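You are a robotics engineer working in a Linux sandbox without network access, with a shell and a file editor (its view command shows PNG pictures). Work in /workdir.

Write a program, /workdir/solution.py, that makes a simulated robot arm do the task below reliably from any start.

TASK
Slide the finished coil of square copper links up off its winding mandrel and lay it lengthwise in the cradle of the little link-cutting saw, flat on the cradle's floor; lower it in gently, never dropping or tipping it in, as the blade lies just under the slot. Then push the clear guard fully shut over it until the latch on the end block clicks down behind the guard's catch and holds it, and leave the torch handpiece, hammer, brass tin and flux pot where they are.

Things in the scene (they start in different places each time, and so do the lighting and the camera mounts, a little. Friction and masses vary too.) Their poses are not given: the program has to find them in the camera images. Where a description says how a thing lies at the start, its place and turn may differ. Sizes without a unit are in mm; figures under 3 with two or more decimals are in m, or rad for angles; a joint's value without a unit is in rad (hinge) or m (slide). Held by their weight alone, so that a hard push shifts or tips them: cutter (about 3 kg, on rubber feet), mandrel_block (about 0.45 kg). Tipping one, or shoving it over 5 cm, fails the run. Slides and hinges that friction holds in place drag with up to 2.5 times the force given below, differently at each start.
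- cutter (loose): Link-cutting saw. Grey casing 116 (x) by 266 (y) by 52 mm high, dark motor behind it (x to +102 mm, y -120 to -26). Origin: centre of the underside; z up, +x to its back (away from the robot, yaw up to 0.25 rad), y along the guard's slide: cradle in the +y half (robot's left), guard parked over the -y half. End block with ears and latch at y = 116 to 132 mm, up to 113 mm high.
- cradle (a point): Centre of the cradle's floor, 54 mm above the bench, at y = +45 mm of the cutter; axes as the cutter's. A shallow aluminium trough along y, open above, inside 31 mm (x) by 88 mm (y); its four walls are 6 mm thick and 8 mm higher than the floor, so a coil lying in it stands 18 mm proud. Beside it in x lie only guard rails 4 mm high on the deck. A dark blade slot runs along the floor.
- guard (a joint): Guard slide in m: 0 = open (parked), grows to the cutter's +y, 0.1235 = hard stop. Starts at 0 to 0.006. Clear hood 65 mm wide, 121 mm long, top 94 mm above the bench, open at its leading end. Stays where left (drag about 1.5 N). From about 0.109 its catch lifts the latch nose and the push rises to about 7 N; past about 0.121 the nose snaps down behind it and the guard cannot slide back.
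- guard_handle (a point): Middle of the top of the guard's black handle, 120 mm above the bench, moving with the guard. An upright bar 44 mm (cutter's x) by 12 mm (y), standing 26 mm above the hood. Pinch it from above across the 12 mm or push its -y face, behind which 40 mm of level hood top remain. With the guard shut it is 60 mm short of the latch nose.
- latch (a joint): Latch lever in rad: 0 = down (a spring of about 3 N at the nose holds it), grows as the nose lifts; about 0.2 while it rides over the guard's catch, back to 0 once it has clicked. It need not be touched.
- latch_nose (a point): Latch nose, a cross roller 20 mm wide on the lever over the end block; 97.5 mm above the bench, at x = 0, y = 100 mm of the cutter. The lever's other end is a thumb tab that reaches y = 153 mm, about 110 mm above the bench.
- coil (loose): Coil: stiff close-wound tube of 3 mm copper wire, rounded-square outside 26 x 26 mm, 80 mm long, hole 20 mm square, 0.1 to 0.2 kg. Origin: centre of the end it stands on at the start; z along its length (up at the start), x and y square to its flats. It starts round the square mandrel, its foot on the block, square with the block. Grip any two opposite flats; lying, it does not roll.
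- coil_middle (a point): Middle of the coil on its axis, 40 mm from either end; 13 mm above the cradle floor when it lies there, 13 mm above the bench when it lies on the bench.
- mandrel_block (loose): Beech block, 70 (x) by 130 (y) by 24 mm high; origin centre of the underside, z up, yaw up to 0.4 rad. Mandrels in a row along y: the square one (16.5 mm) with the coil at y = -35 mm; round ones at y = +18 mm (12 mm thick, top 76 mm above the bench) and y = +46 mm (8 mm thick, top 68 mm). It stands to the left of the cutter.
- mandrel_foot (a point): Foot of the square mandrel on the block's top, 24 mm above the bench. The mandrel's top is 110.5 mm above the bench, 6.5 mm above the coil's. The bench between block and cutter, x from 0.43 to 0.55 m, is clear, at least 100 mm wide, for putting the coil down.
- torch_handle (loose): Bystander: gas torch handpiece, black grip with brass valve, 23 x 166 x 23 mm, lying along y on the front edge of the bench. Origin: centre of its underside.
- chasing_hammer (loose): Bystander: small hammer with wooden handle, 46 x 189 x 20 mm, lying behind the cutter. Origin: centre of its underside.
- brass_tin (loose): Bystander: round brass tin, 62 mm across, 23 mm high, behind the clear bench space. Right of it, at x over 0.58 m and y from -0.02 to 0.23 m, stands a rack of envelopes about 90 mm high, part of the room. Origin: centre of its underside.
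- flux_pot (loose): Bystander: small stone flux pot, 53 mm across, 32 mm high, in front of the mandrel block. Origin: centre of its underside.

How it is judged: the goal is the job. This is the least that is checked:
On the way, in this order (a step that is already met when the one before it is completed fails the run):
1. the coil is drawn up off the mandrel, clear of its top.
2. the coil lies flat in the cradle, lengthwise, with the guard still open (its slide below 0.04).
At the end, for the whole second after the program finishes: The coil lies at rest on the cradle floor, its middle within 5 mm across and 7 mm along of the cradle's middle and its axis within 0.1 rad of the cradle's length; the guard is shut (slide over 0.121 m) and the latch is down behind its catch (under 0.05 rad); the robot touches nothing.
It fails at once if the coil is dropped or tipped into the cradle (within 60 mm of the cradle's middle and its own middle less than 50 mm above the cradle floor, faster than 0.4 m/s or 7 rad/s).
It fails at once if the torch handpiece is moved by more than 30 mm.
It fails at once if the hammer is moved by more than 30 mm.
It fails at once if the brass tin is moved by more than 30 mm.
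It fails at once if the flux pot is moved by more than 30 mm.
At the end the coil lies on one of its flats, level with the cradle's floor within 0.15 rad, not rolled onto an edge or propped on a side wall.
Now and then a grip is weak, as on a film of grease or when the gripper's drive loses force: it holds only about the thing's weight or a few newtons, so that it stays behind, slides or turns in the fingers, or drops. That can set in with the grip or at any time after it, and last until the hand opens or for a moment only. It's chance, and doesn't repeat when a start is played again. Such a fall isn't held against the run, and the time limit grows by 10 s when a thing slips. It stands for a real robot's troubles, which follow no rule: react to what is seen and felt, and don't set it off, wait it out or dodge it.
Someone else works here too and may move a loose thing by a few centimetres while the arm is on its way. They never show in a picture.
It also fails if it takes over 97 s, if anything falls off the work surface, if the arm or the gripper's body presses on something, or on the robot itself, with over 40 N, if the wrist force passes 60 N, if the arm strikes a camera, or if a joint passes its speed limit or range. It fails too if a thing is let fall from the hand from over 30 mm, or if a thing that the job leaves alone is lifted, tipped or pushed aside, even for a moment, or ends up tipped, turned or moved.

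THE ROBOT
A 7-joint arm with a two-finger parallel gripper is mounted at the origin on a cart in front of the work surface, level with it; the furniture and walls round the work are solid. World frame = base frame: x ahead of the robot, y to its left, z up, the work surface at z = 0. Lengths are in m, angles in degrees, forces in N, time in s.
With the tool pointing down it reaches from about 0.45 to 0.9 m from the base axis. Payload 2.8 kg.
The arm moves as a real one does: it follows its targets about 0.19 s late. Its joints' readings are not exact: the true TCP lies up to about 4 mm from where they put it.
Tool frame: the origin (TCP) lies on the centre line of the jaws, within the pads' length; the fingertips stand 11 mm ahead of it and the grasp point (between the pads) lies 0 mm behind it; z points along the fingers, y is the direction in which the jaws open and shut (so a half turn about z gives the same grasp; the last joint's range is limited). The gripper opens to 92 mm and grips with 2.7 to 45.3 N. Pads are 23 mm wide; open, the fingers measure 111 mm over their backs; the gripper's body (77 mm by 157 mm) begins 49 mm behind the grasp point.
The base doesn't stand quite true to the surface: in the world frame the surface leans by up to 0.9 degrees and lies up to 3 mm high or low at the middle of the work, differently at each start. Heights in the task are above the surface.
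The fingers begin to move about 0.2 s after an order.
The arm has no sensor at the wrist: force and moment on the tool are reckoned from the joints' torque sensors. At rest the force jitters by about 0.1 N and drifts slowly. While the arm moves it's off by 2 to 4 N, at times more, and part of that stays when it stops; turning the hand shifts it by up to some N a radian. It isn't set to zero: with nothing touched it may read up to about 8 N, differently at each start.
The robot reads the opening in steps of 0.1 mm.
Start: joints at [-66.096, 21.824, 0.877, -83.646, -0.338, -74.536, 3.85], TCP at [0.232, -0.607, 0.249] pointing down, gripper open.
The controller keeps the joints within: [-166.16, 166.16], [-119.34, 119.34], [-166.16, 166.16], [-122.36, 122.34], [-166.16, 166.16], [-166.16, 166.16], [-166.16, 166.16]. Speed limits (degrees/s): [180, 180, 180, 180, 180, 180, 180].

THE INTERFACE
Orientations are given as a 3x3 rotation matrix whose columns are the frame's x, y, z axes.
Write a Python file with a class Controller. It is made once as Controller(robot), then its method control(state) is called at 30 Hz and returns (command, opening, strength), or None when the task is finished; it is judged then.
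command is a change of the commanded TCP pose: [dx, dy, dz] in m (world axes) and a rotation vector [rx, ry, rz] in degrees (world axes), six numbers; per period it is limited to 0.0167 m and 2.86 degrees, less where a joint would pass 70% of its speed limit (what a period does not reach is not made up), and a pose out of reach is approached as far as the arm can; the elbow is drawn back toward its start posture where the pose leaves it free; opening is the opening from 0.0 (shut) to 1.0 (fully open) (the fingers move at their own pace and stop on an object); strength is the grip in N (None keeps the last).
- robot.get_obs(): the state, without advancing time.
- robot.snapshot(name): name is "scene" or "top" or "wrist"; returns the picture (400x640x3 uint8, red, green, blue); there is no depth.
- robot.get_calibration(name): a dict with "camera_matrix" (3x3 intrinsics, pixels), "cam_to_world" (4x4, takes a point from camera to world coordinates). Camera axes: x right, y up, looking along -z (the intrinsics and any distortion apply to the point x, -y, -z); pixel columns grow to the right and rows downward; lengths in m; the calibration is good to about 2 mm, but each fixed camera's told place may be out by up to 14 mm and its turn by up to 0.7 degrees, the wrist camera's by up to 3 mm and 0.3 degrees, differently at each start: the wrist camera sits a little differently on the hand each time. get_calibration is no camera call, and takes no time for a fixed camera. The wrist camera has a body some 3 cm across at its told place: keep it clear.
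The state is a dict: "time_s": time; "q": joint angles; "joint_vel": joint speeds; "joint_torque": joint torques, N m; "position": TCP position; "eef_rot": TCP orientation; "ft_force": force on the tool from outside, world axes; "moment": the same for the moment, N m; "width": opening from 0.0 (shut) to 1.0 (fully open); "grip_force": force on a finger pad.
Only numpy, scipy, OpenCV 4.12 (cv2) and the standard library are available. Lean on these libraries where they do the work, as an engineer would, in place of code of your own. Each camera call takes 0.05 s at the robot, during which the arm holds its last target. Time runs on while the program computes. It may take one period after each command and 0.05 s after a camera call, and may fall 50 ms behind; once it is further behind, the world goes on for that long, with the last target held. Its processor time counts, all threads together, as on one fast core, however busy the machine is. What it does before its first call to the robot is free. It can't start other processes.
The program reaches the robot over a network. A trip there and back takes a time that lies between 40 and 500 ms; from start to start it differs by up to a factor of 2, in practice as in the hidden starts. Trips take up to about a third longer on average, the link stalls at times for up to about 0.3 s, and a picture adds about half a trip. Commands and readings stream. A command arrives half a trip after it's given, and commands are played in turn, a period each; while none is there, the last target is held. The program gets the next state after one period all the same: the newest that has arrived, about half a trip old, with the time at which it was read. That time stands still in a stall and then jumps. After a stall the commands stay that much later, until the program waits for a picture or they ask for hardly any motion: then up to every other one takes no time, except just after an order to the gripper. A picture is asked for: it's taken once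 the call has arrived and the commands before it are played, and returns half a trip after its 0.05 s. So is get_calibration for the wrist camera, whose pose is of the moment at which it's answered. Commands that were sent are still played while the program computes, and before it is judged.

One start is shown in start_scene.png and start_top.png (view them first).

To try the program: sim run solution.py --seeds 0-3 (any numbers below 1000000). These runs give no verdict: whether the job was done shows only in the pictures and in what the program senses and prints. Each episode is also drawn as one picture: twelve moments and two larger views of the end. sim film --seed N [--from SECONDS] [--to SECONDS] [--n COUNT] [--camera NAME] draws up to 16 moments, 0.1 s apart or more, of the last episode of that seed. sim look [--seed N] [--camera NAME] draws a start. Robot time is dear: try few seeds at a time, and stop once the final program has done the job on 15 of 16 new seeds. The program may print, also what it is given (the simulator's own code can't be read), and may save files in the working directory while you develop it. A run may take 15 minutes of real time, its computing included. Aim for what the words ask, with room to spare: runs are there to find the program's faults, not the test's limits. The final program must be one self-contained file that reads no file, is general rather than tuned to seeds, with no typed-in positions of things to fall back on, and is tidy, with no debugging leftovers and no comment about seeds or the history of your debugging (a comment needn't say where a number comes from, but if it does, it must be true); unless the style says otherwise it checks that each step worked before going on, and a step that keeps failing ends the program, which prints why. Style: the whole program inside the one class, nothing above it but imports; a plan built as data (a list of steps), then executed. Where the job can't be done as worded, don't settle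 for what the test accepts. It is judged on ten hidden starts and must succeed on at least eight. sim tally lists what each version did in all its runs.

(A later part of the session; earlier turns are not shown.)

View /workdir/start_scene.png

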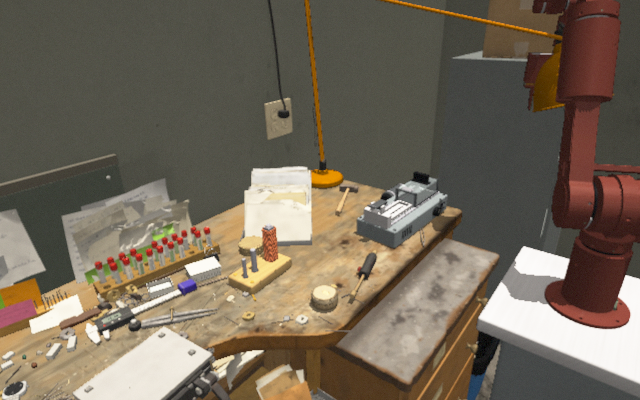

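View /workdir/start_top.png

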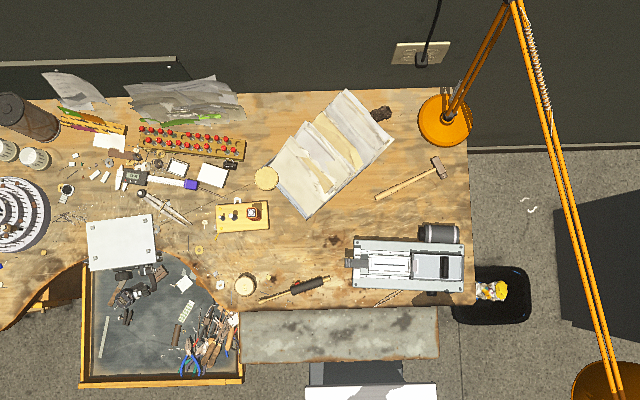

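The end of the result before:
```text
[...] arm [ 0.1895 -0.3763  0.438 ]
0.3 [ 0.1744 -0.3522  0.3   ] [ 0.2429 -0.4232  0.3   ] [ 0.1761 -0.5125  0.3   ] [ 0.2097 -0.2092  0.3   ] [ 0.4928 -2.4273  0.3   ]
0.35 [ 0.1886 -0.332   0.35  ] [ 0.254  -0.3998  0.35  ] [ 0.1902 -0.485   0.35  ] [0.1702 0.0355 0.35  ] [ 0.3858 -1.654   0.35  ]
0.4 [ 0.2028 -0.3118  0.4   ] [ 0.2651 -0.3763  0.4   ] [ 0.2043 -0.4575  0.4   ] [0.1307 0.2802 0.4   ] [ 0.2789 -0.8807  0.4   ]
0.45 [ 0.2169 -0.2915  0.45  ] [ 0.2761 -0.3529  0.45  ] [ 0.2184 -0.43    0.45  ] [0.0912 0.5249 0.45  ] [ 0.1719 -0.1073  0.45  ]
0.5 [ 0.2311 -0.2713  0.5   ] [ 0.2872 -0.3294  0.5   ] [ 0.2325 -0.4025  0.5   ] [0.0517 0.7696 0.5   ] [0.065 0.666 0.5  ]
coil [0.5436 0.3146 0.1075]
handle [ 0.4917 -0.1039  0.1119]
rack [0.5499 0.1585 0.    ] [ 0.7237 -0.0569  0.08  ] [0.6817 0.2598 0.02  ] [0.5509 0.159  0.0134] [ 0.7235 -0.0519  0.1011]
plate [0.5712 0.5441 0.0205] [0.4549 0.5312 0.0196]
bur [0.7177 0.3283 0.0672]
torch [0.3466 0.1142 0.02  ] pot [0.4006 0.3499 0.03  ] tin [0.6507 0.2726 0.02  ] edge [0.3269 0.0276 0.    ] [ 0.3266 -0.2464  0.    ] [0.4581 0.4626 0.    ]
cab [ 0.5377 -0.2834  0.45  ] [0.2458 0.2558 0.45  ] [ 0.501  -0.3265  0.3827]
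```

```bash
cd /workdir; cat > dev/p1.py <<'E'
import numpy as np, cv2, pickle
from scipy.spatial.transform import Rotation as Rot
def H(yaw,tilt=0):
    return Rot.from_euler('z',yaw,degrees=True).as_matrix()@Rot.from_euler('y',tilt,degrees=True).as_matrix()@np.diag([1.,-1,-1])
class Controller:
    def __init__(s, robot):
        s.r=robot; s.log=[]; s.pics=[]; s.g=s.run(); s.op=1.0
        o=robot.get_obs(); s.p=o['position'].copy(); s.R=o['eef_rot'].copy()
    def move(s,p,R,v=.35,w=70):
        p=np.array(p,float); rv=Rot.from_matrix(R@s.R.T).as_rotvec(degrees=True); d=p-s.p
        n=int(30*max(1.57*np.linalg.norm(d)/v,1.57*np.linalg.norm(rv)/w,.4))
        u=np.diff((1-np.cos(np.linspace(0,np.pi,n+1)))/2)
        for a in u:
            s.p=s.p+a*d; yield np.r_[a*d,a*rv]
        s.R=R
    def wait(s,t):
        for i in range(int(t*30)): yield np.zeros(6)
    def snap(s,names=('wrist',)):
        yield from s.wait(.7)
        print(len(s.pics),round(s.st['time_s'],2),(s.st['position']-s.p).round(4),Rot.from_matrix(s.st['eef_rot']@s.R.T).as_rotvec(degrees=True).round(2),s.st['q'].round(0),s.st['ft_force'].round(1))
        for n in names: s.pics.append((n,s.r.snapshot(n),s.r.get_calibration(n),s.st))
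    def run(s):
        yield from s.snap(('top','scene','wrist'))
        yield from s.move([.22,-.55,.58],s.R)
        yield from s.move([.52,-.1,.58],H(20))
        yield from s.move([.50,.05,.35],H(90)); yield from s.snap()
        yield from s.move([.48,-.03,.22],H(100)); yield from s.snap()
        yield from s.move([.47,.0,.14],H(100)); yield from s.snap()
        yield from s.move([.47,-.03,.2],H(10)); yield from s.snap()
        yield from s.move([.54,.3,.2],H(10)); yield from s.snap()
        yield from s.move([.54,.3,.2],H(90)); yield from s.snap()
        s.op=0.28;yield from s.wait(.7); yield from s.snap()
        s.op=0.;yield from s.wait(.5); yield from s.snap()
        s.op=.6
        yield from s.move([.54,.36,.16],H(90,30)); yield from s.snap()
        yield from s.move([.54,.38,.14],H(90,60)); yield from s.snap(('wrist','top','scene'))
        yield from s.move([.54,.3,.25],H(90,0))
        yield from s.move([.48,.17,.12],H(90,-30)); yield from s.snap(('wrist','top','scene'))
        pickle.dump((s.log,s.pics),open('/workdir/dev/d/p1.pkl','wb'))
    def control(s,st):
        s.st=st
        c=next(s.g,None)
        if c is None: return None
        s.log.append((st,s.p.copy()))
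        return c,s.op,20
E
sim run dev/p1.py --seeds 1
```

```text
seed 1: ran (33.35 s)
  peaks (forces smoothed over 0.04 s; joint_speed as a share of its limit): {'wrist_N': 1.46, 'joint_speed': 0.51}
  printed:
    0 0.61 [-0.     -0.      0.0001] [-0.01 -0.   -0.  ] [-66.  22.   1. -84.  -0. -74.   4.] [-0.1 -2.5 -1. ]
    3 7.78 [-0.0007 -0.0006  0.0008] [ 0.01  0.06 -0.02] [ -3.   1.  14. -97.  -0. -83. -79.] [-4.1  6.9  0.1]
    4 9.57 [ 0.0002 -0.001   0.002 ] [ 0.   -0.09 -0.07] [  -1.    4.    3. -110.   -0.  -67.  -99.] [-5.   6.9 -0.5]
    5 11.12 [ 0.0003 -0.0004  0.0019] [ 0.02 -0.09 -0.02] [   4.    8.    1. -116.   -0.  -56.  -95.] [-4.2  7.3 -1.1]
    6 14.27 [-0.0002 -0.0003  0.0012] [-0.04 -0.02 -0.01] [   9.    5.   -8. -111.    1.  -64.   -9.] [ 1.9  5.2 -1.5]
    7 16.9 [ 0.0001 -0.0005  0.0015] [-0.07 -0.08 -0.  ] [ 29.  19.   5. -93.  -2. -68.  24.] [ 1.1  4.5 -0.3]
    8 19.87 [-0.0003 -0.0007  0.0011] [-0.01 -0.01  0.01] [ 26.  19.   9. -94.  -3. -68. -55.] [-4.3  6.1 -1.4]
    9 21.73 [-0.     -0.0004  0.0013] [ 0.02 -0.05 -0.01] [ 29.  19.   5. -93.  -2. -68. -56.] [-4.6  5.5 -1. ]
    10 23.38 [-0.     -0.0003  0.0014] [ 0.03 -0.06  0.  ] [ 30.  20.   3. -93.  -1. -68. -56.] [-4.4  5.7 -0.8]
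    11 25.2 [ 0.0006 -0.0006  0.0018] [ 0.1  -0.17 -0.03] [ 46.  37.   0. -78. -20. -87. -39.] [-3.7  8.6 -3.2]
    12 27.02 [ 0.0005 -0.0006  0.0021] [ 0.05 -0.12  0.05] [  54.   55.   -6.  -65.  -32. -109.  -38.] [-4.4  7.7 -7.3]
    15 30.99 [-0.0002  0.0011  0.0021] [-0.03 -0.13  0.19] [  12.   14.   -6. -114.   39.  -55. -107.] [-3.6  4.   1.4]
seed 1 drawn, picture: /workdir/pics/film_2_1.png
1 run
```

```bash
cd /workdir; python3 -c "
from dev.u import *
log,P=pickle.load(open('dev/d/p1.pkl','rb'))
im=[p[1][...,::-1] for p in P]
cv2.imwrite('/tmp/a.png',np.vstack([np.hstack(im[i:i+3]) for i in range(3,18,3)]))
cv2.imwrite('/tmp/b.png',np.vstack([cv2.resize(im[i],None,fx=2.5,fy=2.5,interpolation=cv2.INTER_CUBIC) for i in (5,4)]))
for n,_,c,st in P:
  if n=='wrist':
    T=c['cam_to_world'];R=st['eef_rot'];print(R.T@(T[:3,3]-st['position']),(R.T@T[:3,:3]).ravel())
"
```

View /tmp/a.png

View /tmp/b.png

View /workdir/pics/film_2_1.png

```text
[ 0.0711 -0.0086 -0.1322] [-0.0003  0.9627  0.2707  1.      0.0005 -0.0008 -0.0009  0.2707 -0.9627]
[ 0.0713 -0.0084 -0.1325] [ 0.0001  0.9627  0.2705  1.      0.0004 -0.0019 -0.0019  0.2705 -0.9627]
[ 0.0731 -0.0091 -0.1311] [ 0.0041  0.9629  0.2698  1.     -0.0042  0.0001  0.0012  0.2698 -0.9629]
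[ 0.0712 -0.0094 -0.1313] [-0.      0.9628  0.2704  1.     -0.0003  0.0009  0.001   0.2704 -0.9628]
[ 0.0712 -0.0085 -0.1325] [-0.0006  0.9628  0.2701  1.      0.0007 -0.0004 -0.0006  0.2701 -0.9628]
[ 0.0709 -0.0087 -0.132 ] [-0.0003  0.9621  0.2727  1.      0.0006 -0.001  -0.0011  0.2727 -0.9621]
[ 0.0712 -0.009  -0.1335] [-0.0002  0.963   0.2697  1.      0.001  -0.0026 -0.0027  0.2697 -0.963 ]
[ 0.0711 -0.0087 -0.1323] [-0.0001  0.9627  0.2705  1.      0.0004 -0.0008 -0.0009  0.2705 -0.9627]
[ 0.0711 -0.0086 -0.1323] [-0.0003  0.9627  0.2706  1.      0.0006 -0.0008 -0.0009  0.2706 -0.9627]
[ 0.0716 -0.0091 -0.1319] [ 0.0013  0.9623  0.2721  1.     -0.0014  0.0002  0.0006  0.2721 -0.9623]
[ 0.0718 -0.0092 -0.1321] [ 0.001   0.9625  0.2713  1.     -0.0011 -0.0001  0.0002  0.2713 -0.9625]
[ 0.0698 -0.0084 -0.1322] [-0.0033  0.963   0.2696  1.      0.0035 -0.0002 -0.0011  0.2696 -0.963 ]
```

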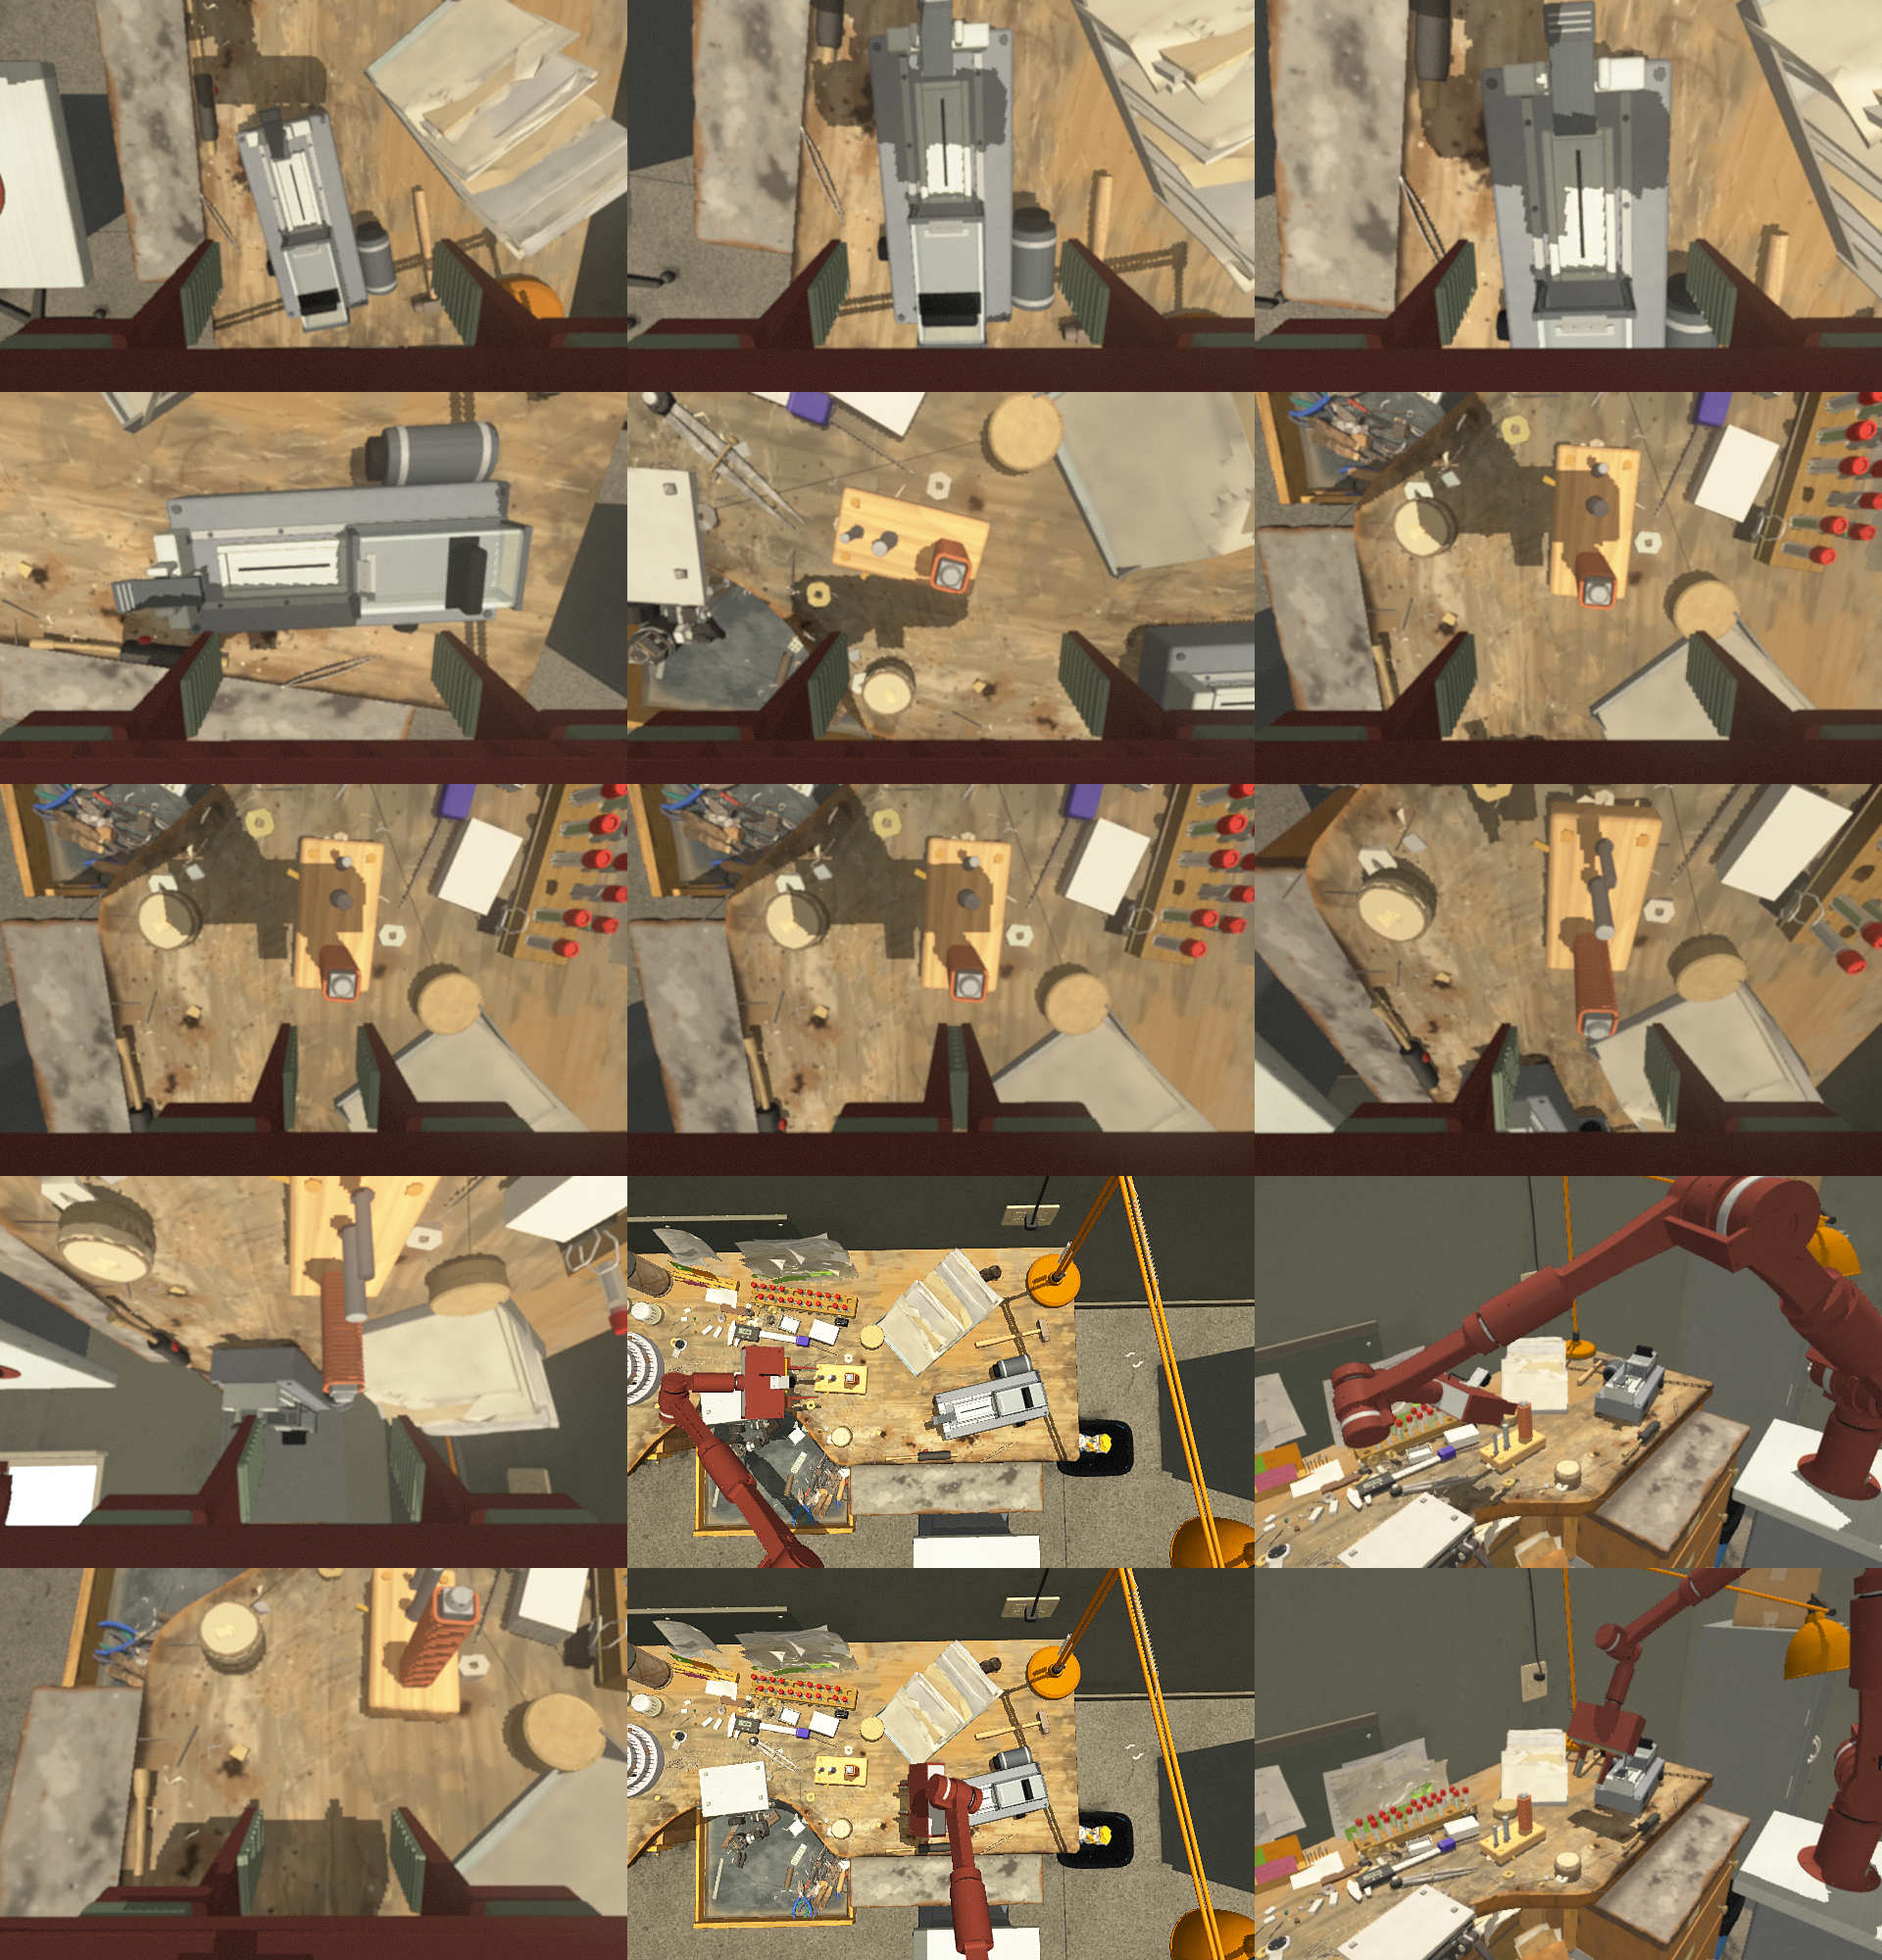

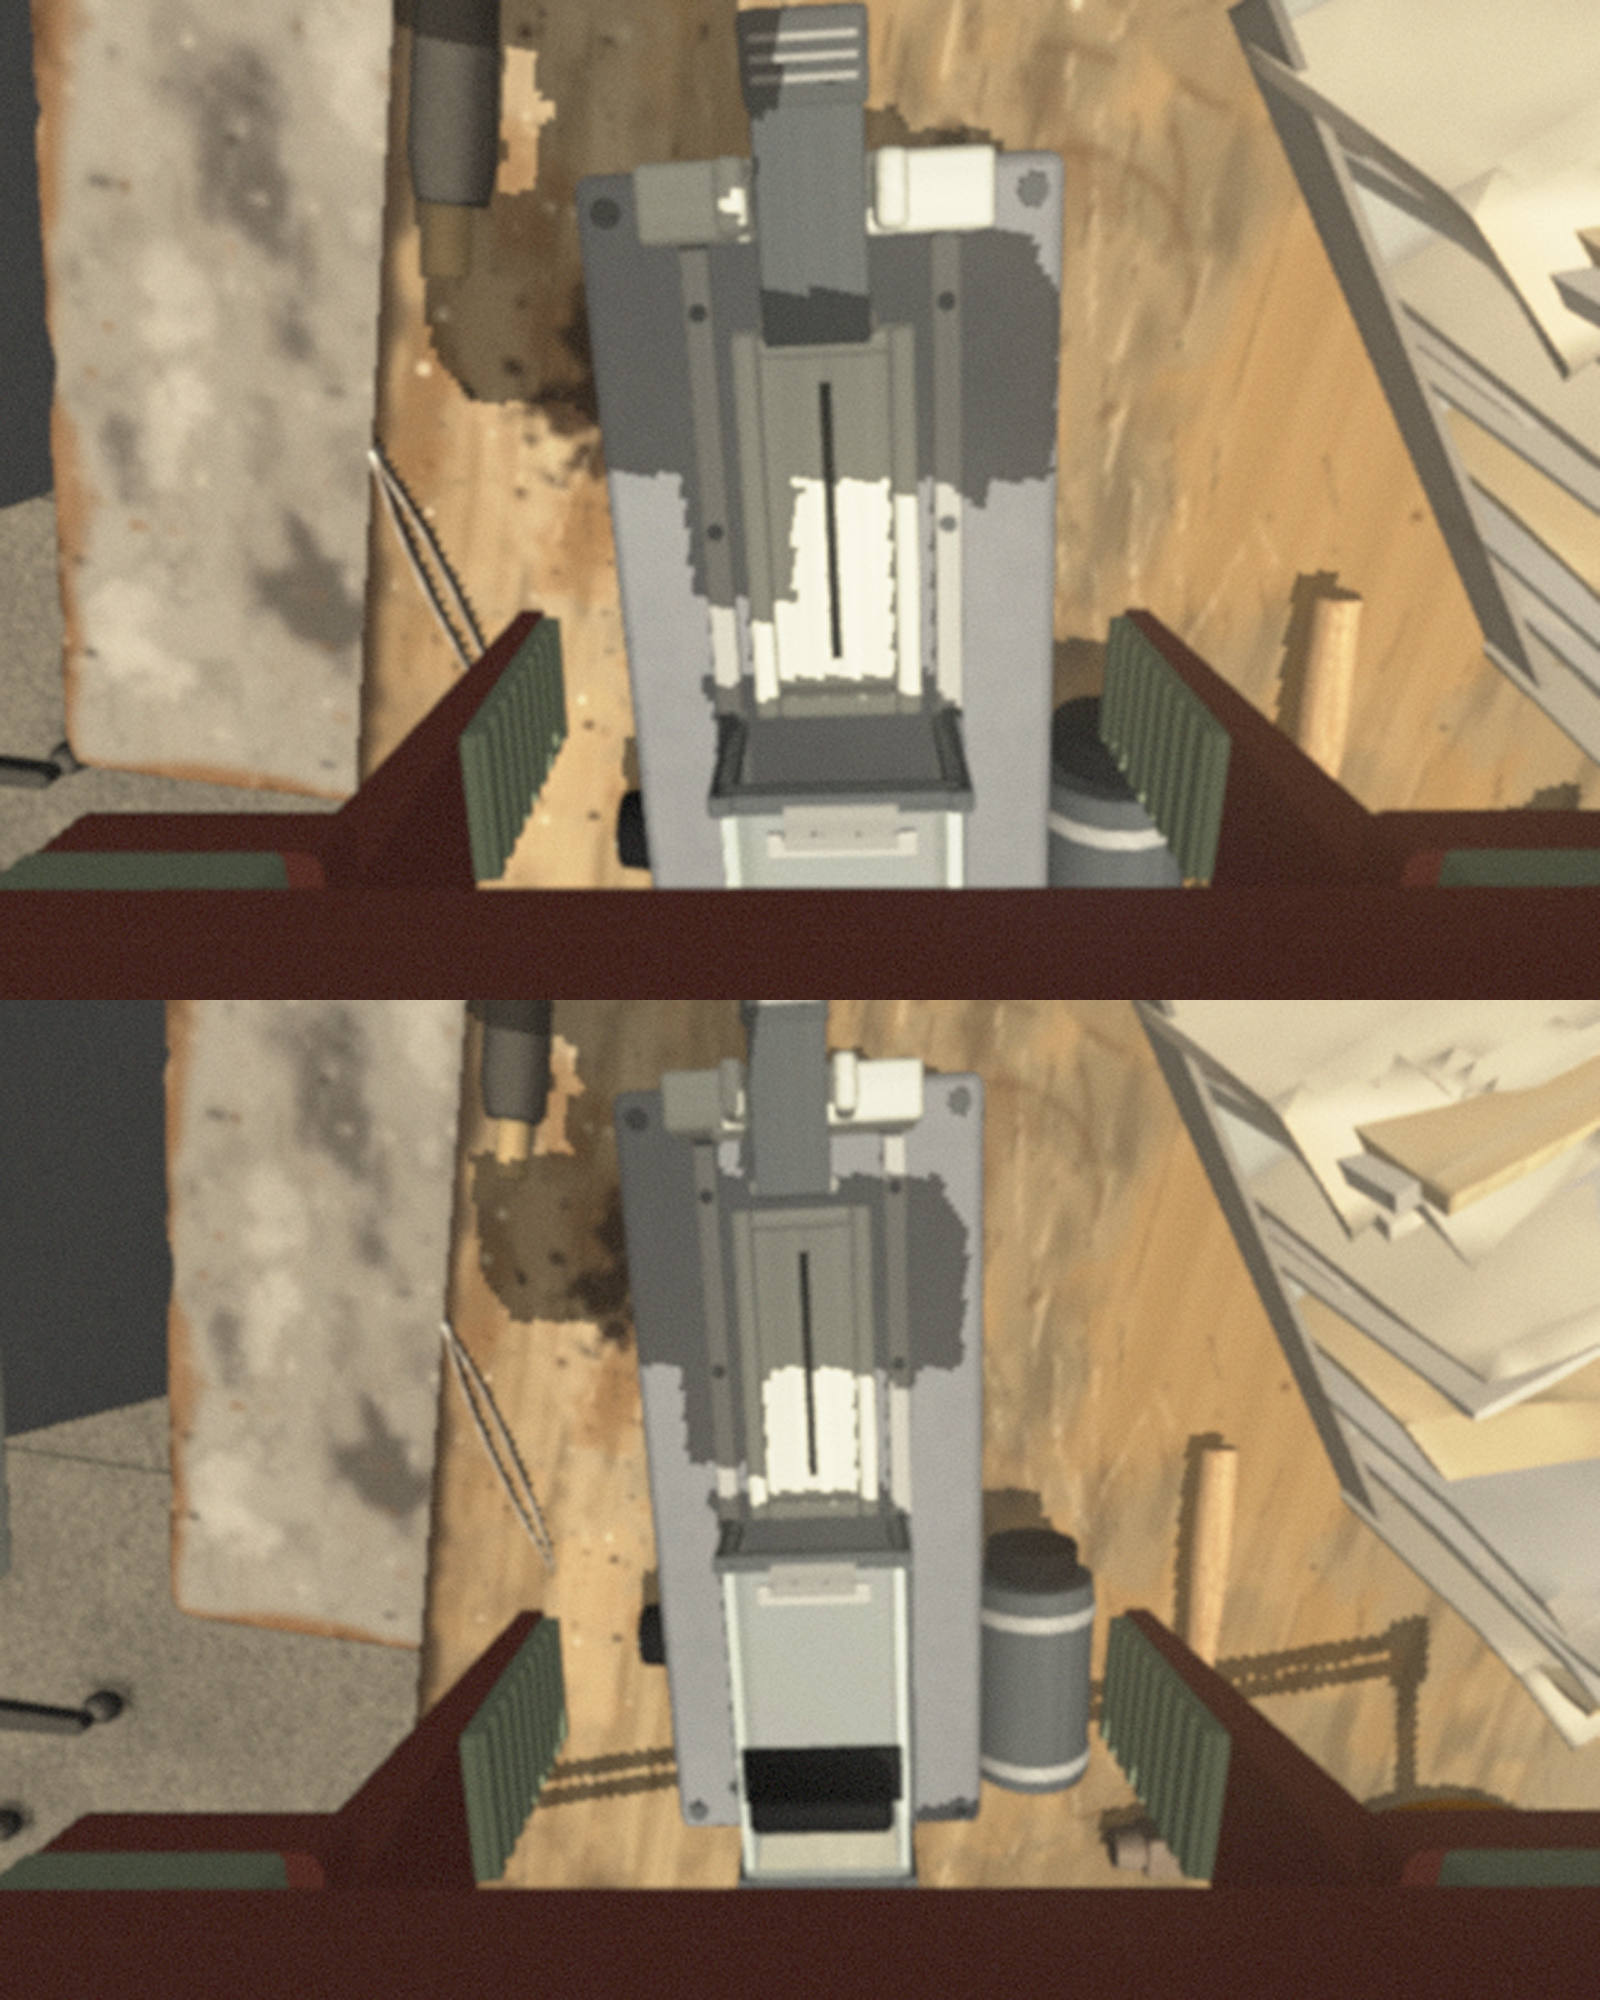

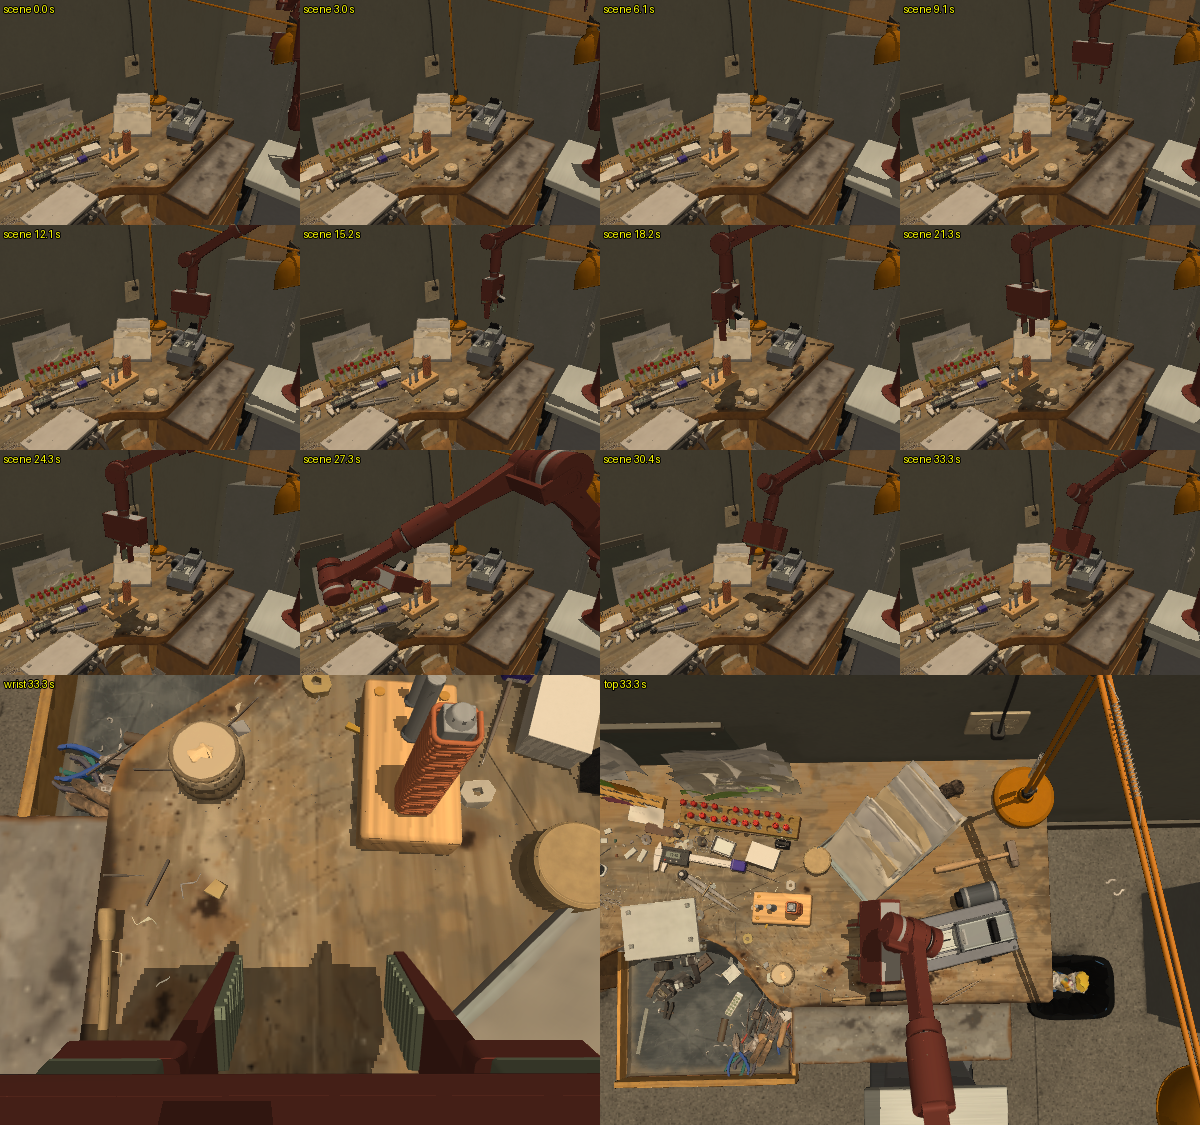

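```bash
cd /workdir; cat > dev/a1.py <<'E'
from dev.u import *
from scipy.optimize import least_squares
from scipy.spatial.transform import Rotation as Rot
log,P=pickle.load(open('dev/d/p1.pkl','rb'))
Q=np.radians([l[0]['q'] for l in log]);X=np.array([l[0]['position'] for l in log]);RR=np.array([l[0]['eef_rot'] for l in log])
def fk(q,L):
    R=np.eye(3);p=np.zeros(3)
    r=lambda a,t:Rot.from_euler(a,t).as_matrix()
    p=p+[0,0,L[0]];R=r('z',q[0])@r('y',q[1]);p=p+R@[L[4],0,L[1]]
    R=R@r('z',q[2])@r('y',-q[3]);p=p+R@[L[5],0,L[2]]
    R=R@r('z',q[4])@r('y',-q[5])@r('z',q[6]);p=p+R@[0,0,L[3]]
    return p,R
f=lambda L:np.concatenate([fk(q,L)[0]-x for q,x in zip(Q[::10],X[::10])])
s=least_squares(f,[.3,.45,.5,.3,0,0]);print(s.x,np.abs(s.fun).max())
for i in(0,300,800):print((fk(Q[i],s.x)[1].T@RR[i]).round(3).ravel())
t=np.array([l[0]['time_s'] for l in log]);C=np.array([l[1] for l in log]);F=np.array([l[0]['ft_force'] for l in log])
for i in list(range(250,330,2)):print(i,round(t[i],2),(C[i]*1e3).round(1),((X[i]-C[i])*1e3).round(2),F[i].round(1))
W=np.array([l[0]['width'] for l in log]);G=np.array([l[0]['grip_force'] for l in log])
k=np.where(np.abs(np.diff(W))>.003)[0];print(np.c_[k,t[k],W[k],G[k]])
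im=[p[1][...,::-1] for p in P]
z=lambda i,x0,x1,y0,y1,f:cv2.resize(im[i][y0:y1,x0:x1],None,fx=f,fy=f,interpolation=cv2.INTER_CUBIC)
cv2.imwrite('/tmp/a.png',np.vstack([z(2,150,520,225,375,5),z(9,150,520,130,375,5)]))
cv2.imwrite('/tmp/b.png',np.hstack([z(14,80,320,130,300,4),z(17,280,480,70,240,4)]))
E
python3 -m dev.a1
```

View /tmp/a.png

View /tmp/b.png

```text
[0.2454 0.5145 0.4728 0.3271 0.0167 0.0173] 0.05873026709338017
[-1. -0. -0.  0. -1. -0. -0.  0.  1.]
[-1. -0. -0.  0. -1.  0.  0. -0.  1.]
Traceback (most recent call last):
  File "/workdir/dev/a1.py", line 15, in <module>
    for i in(0,300,800):print((fk(Q[i],s.x)[1].T@RR[i]).round(3).ravel())
                                  ~^^^
IndexError: index 800 is out of bounds for axis 0 with size 748
```

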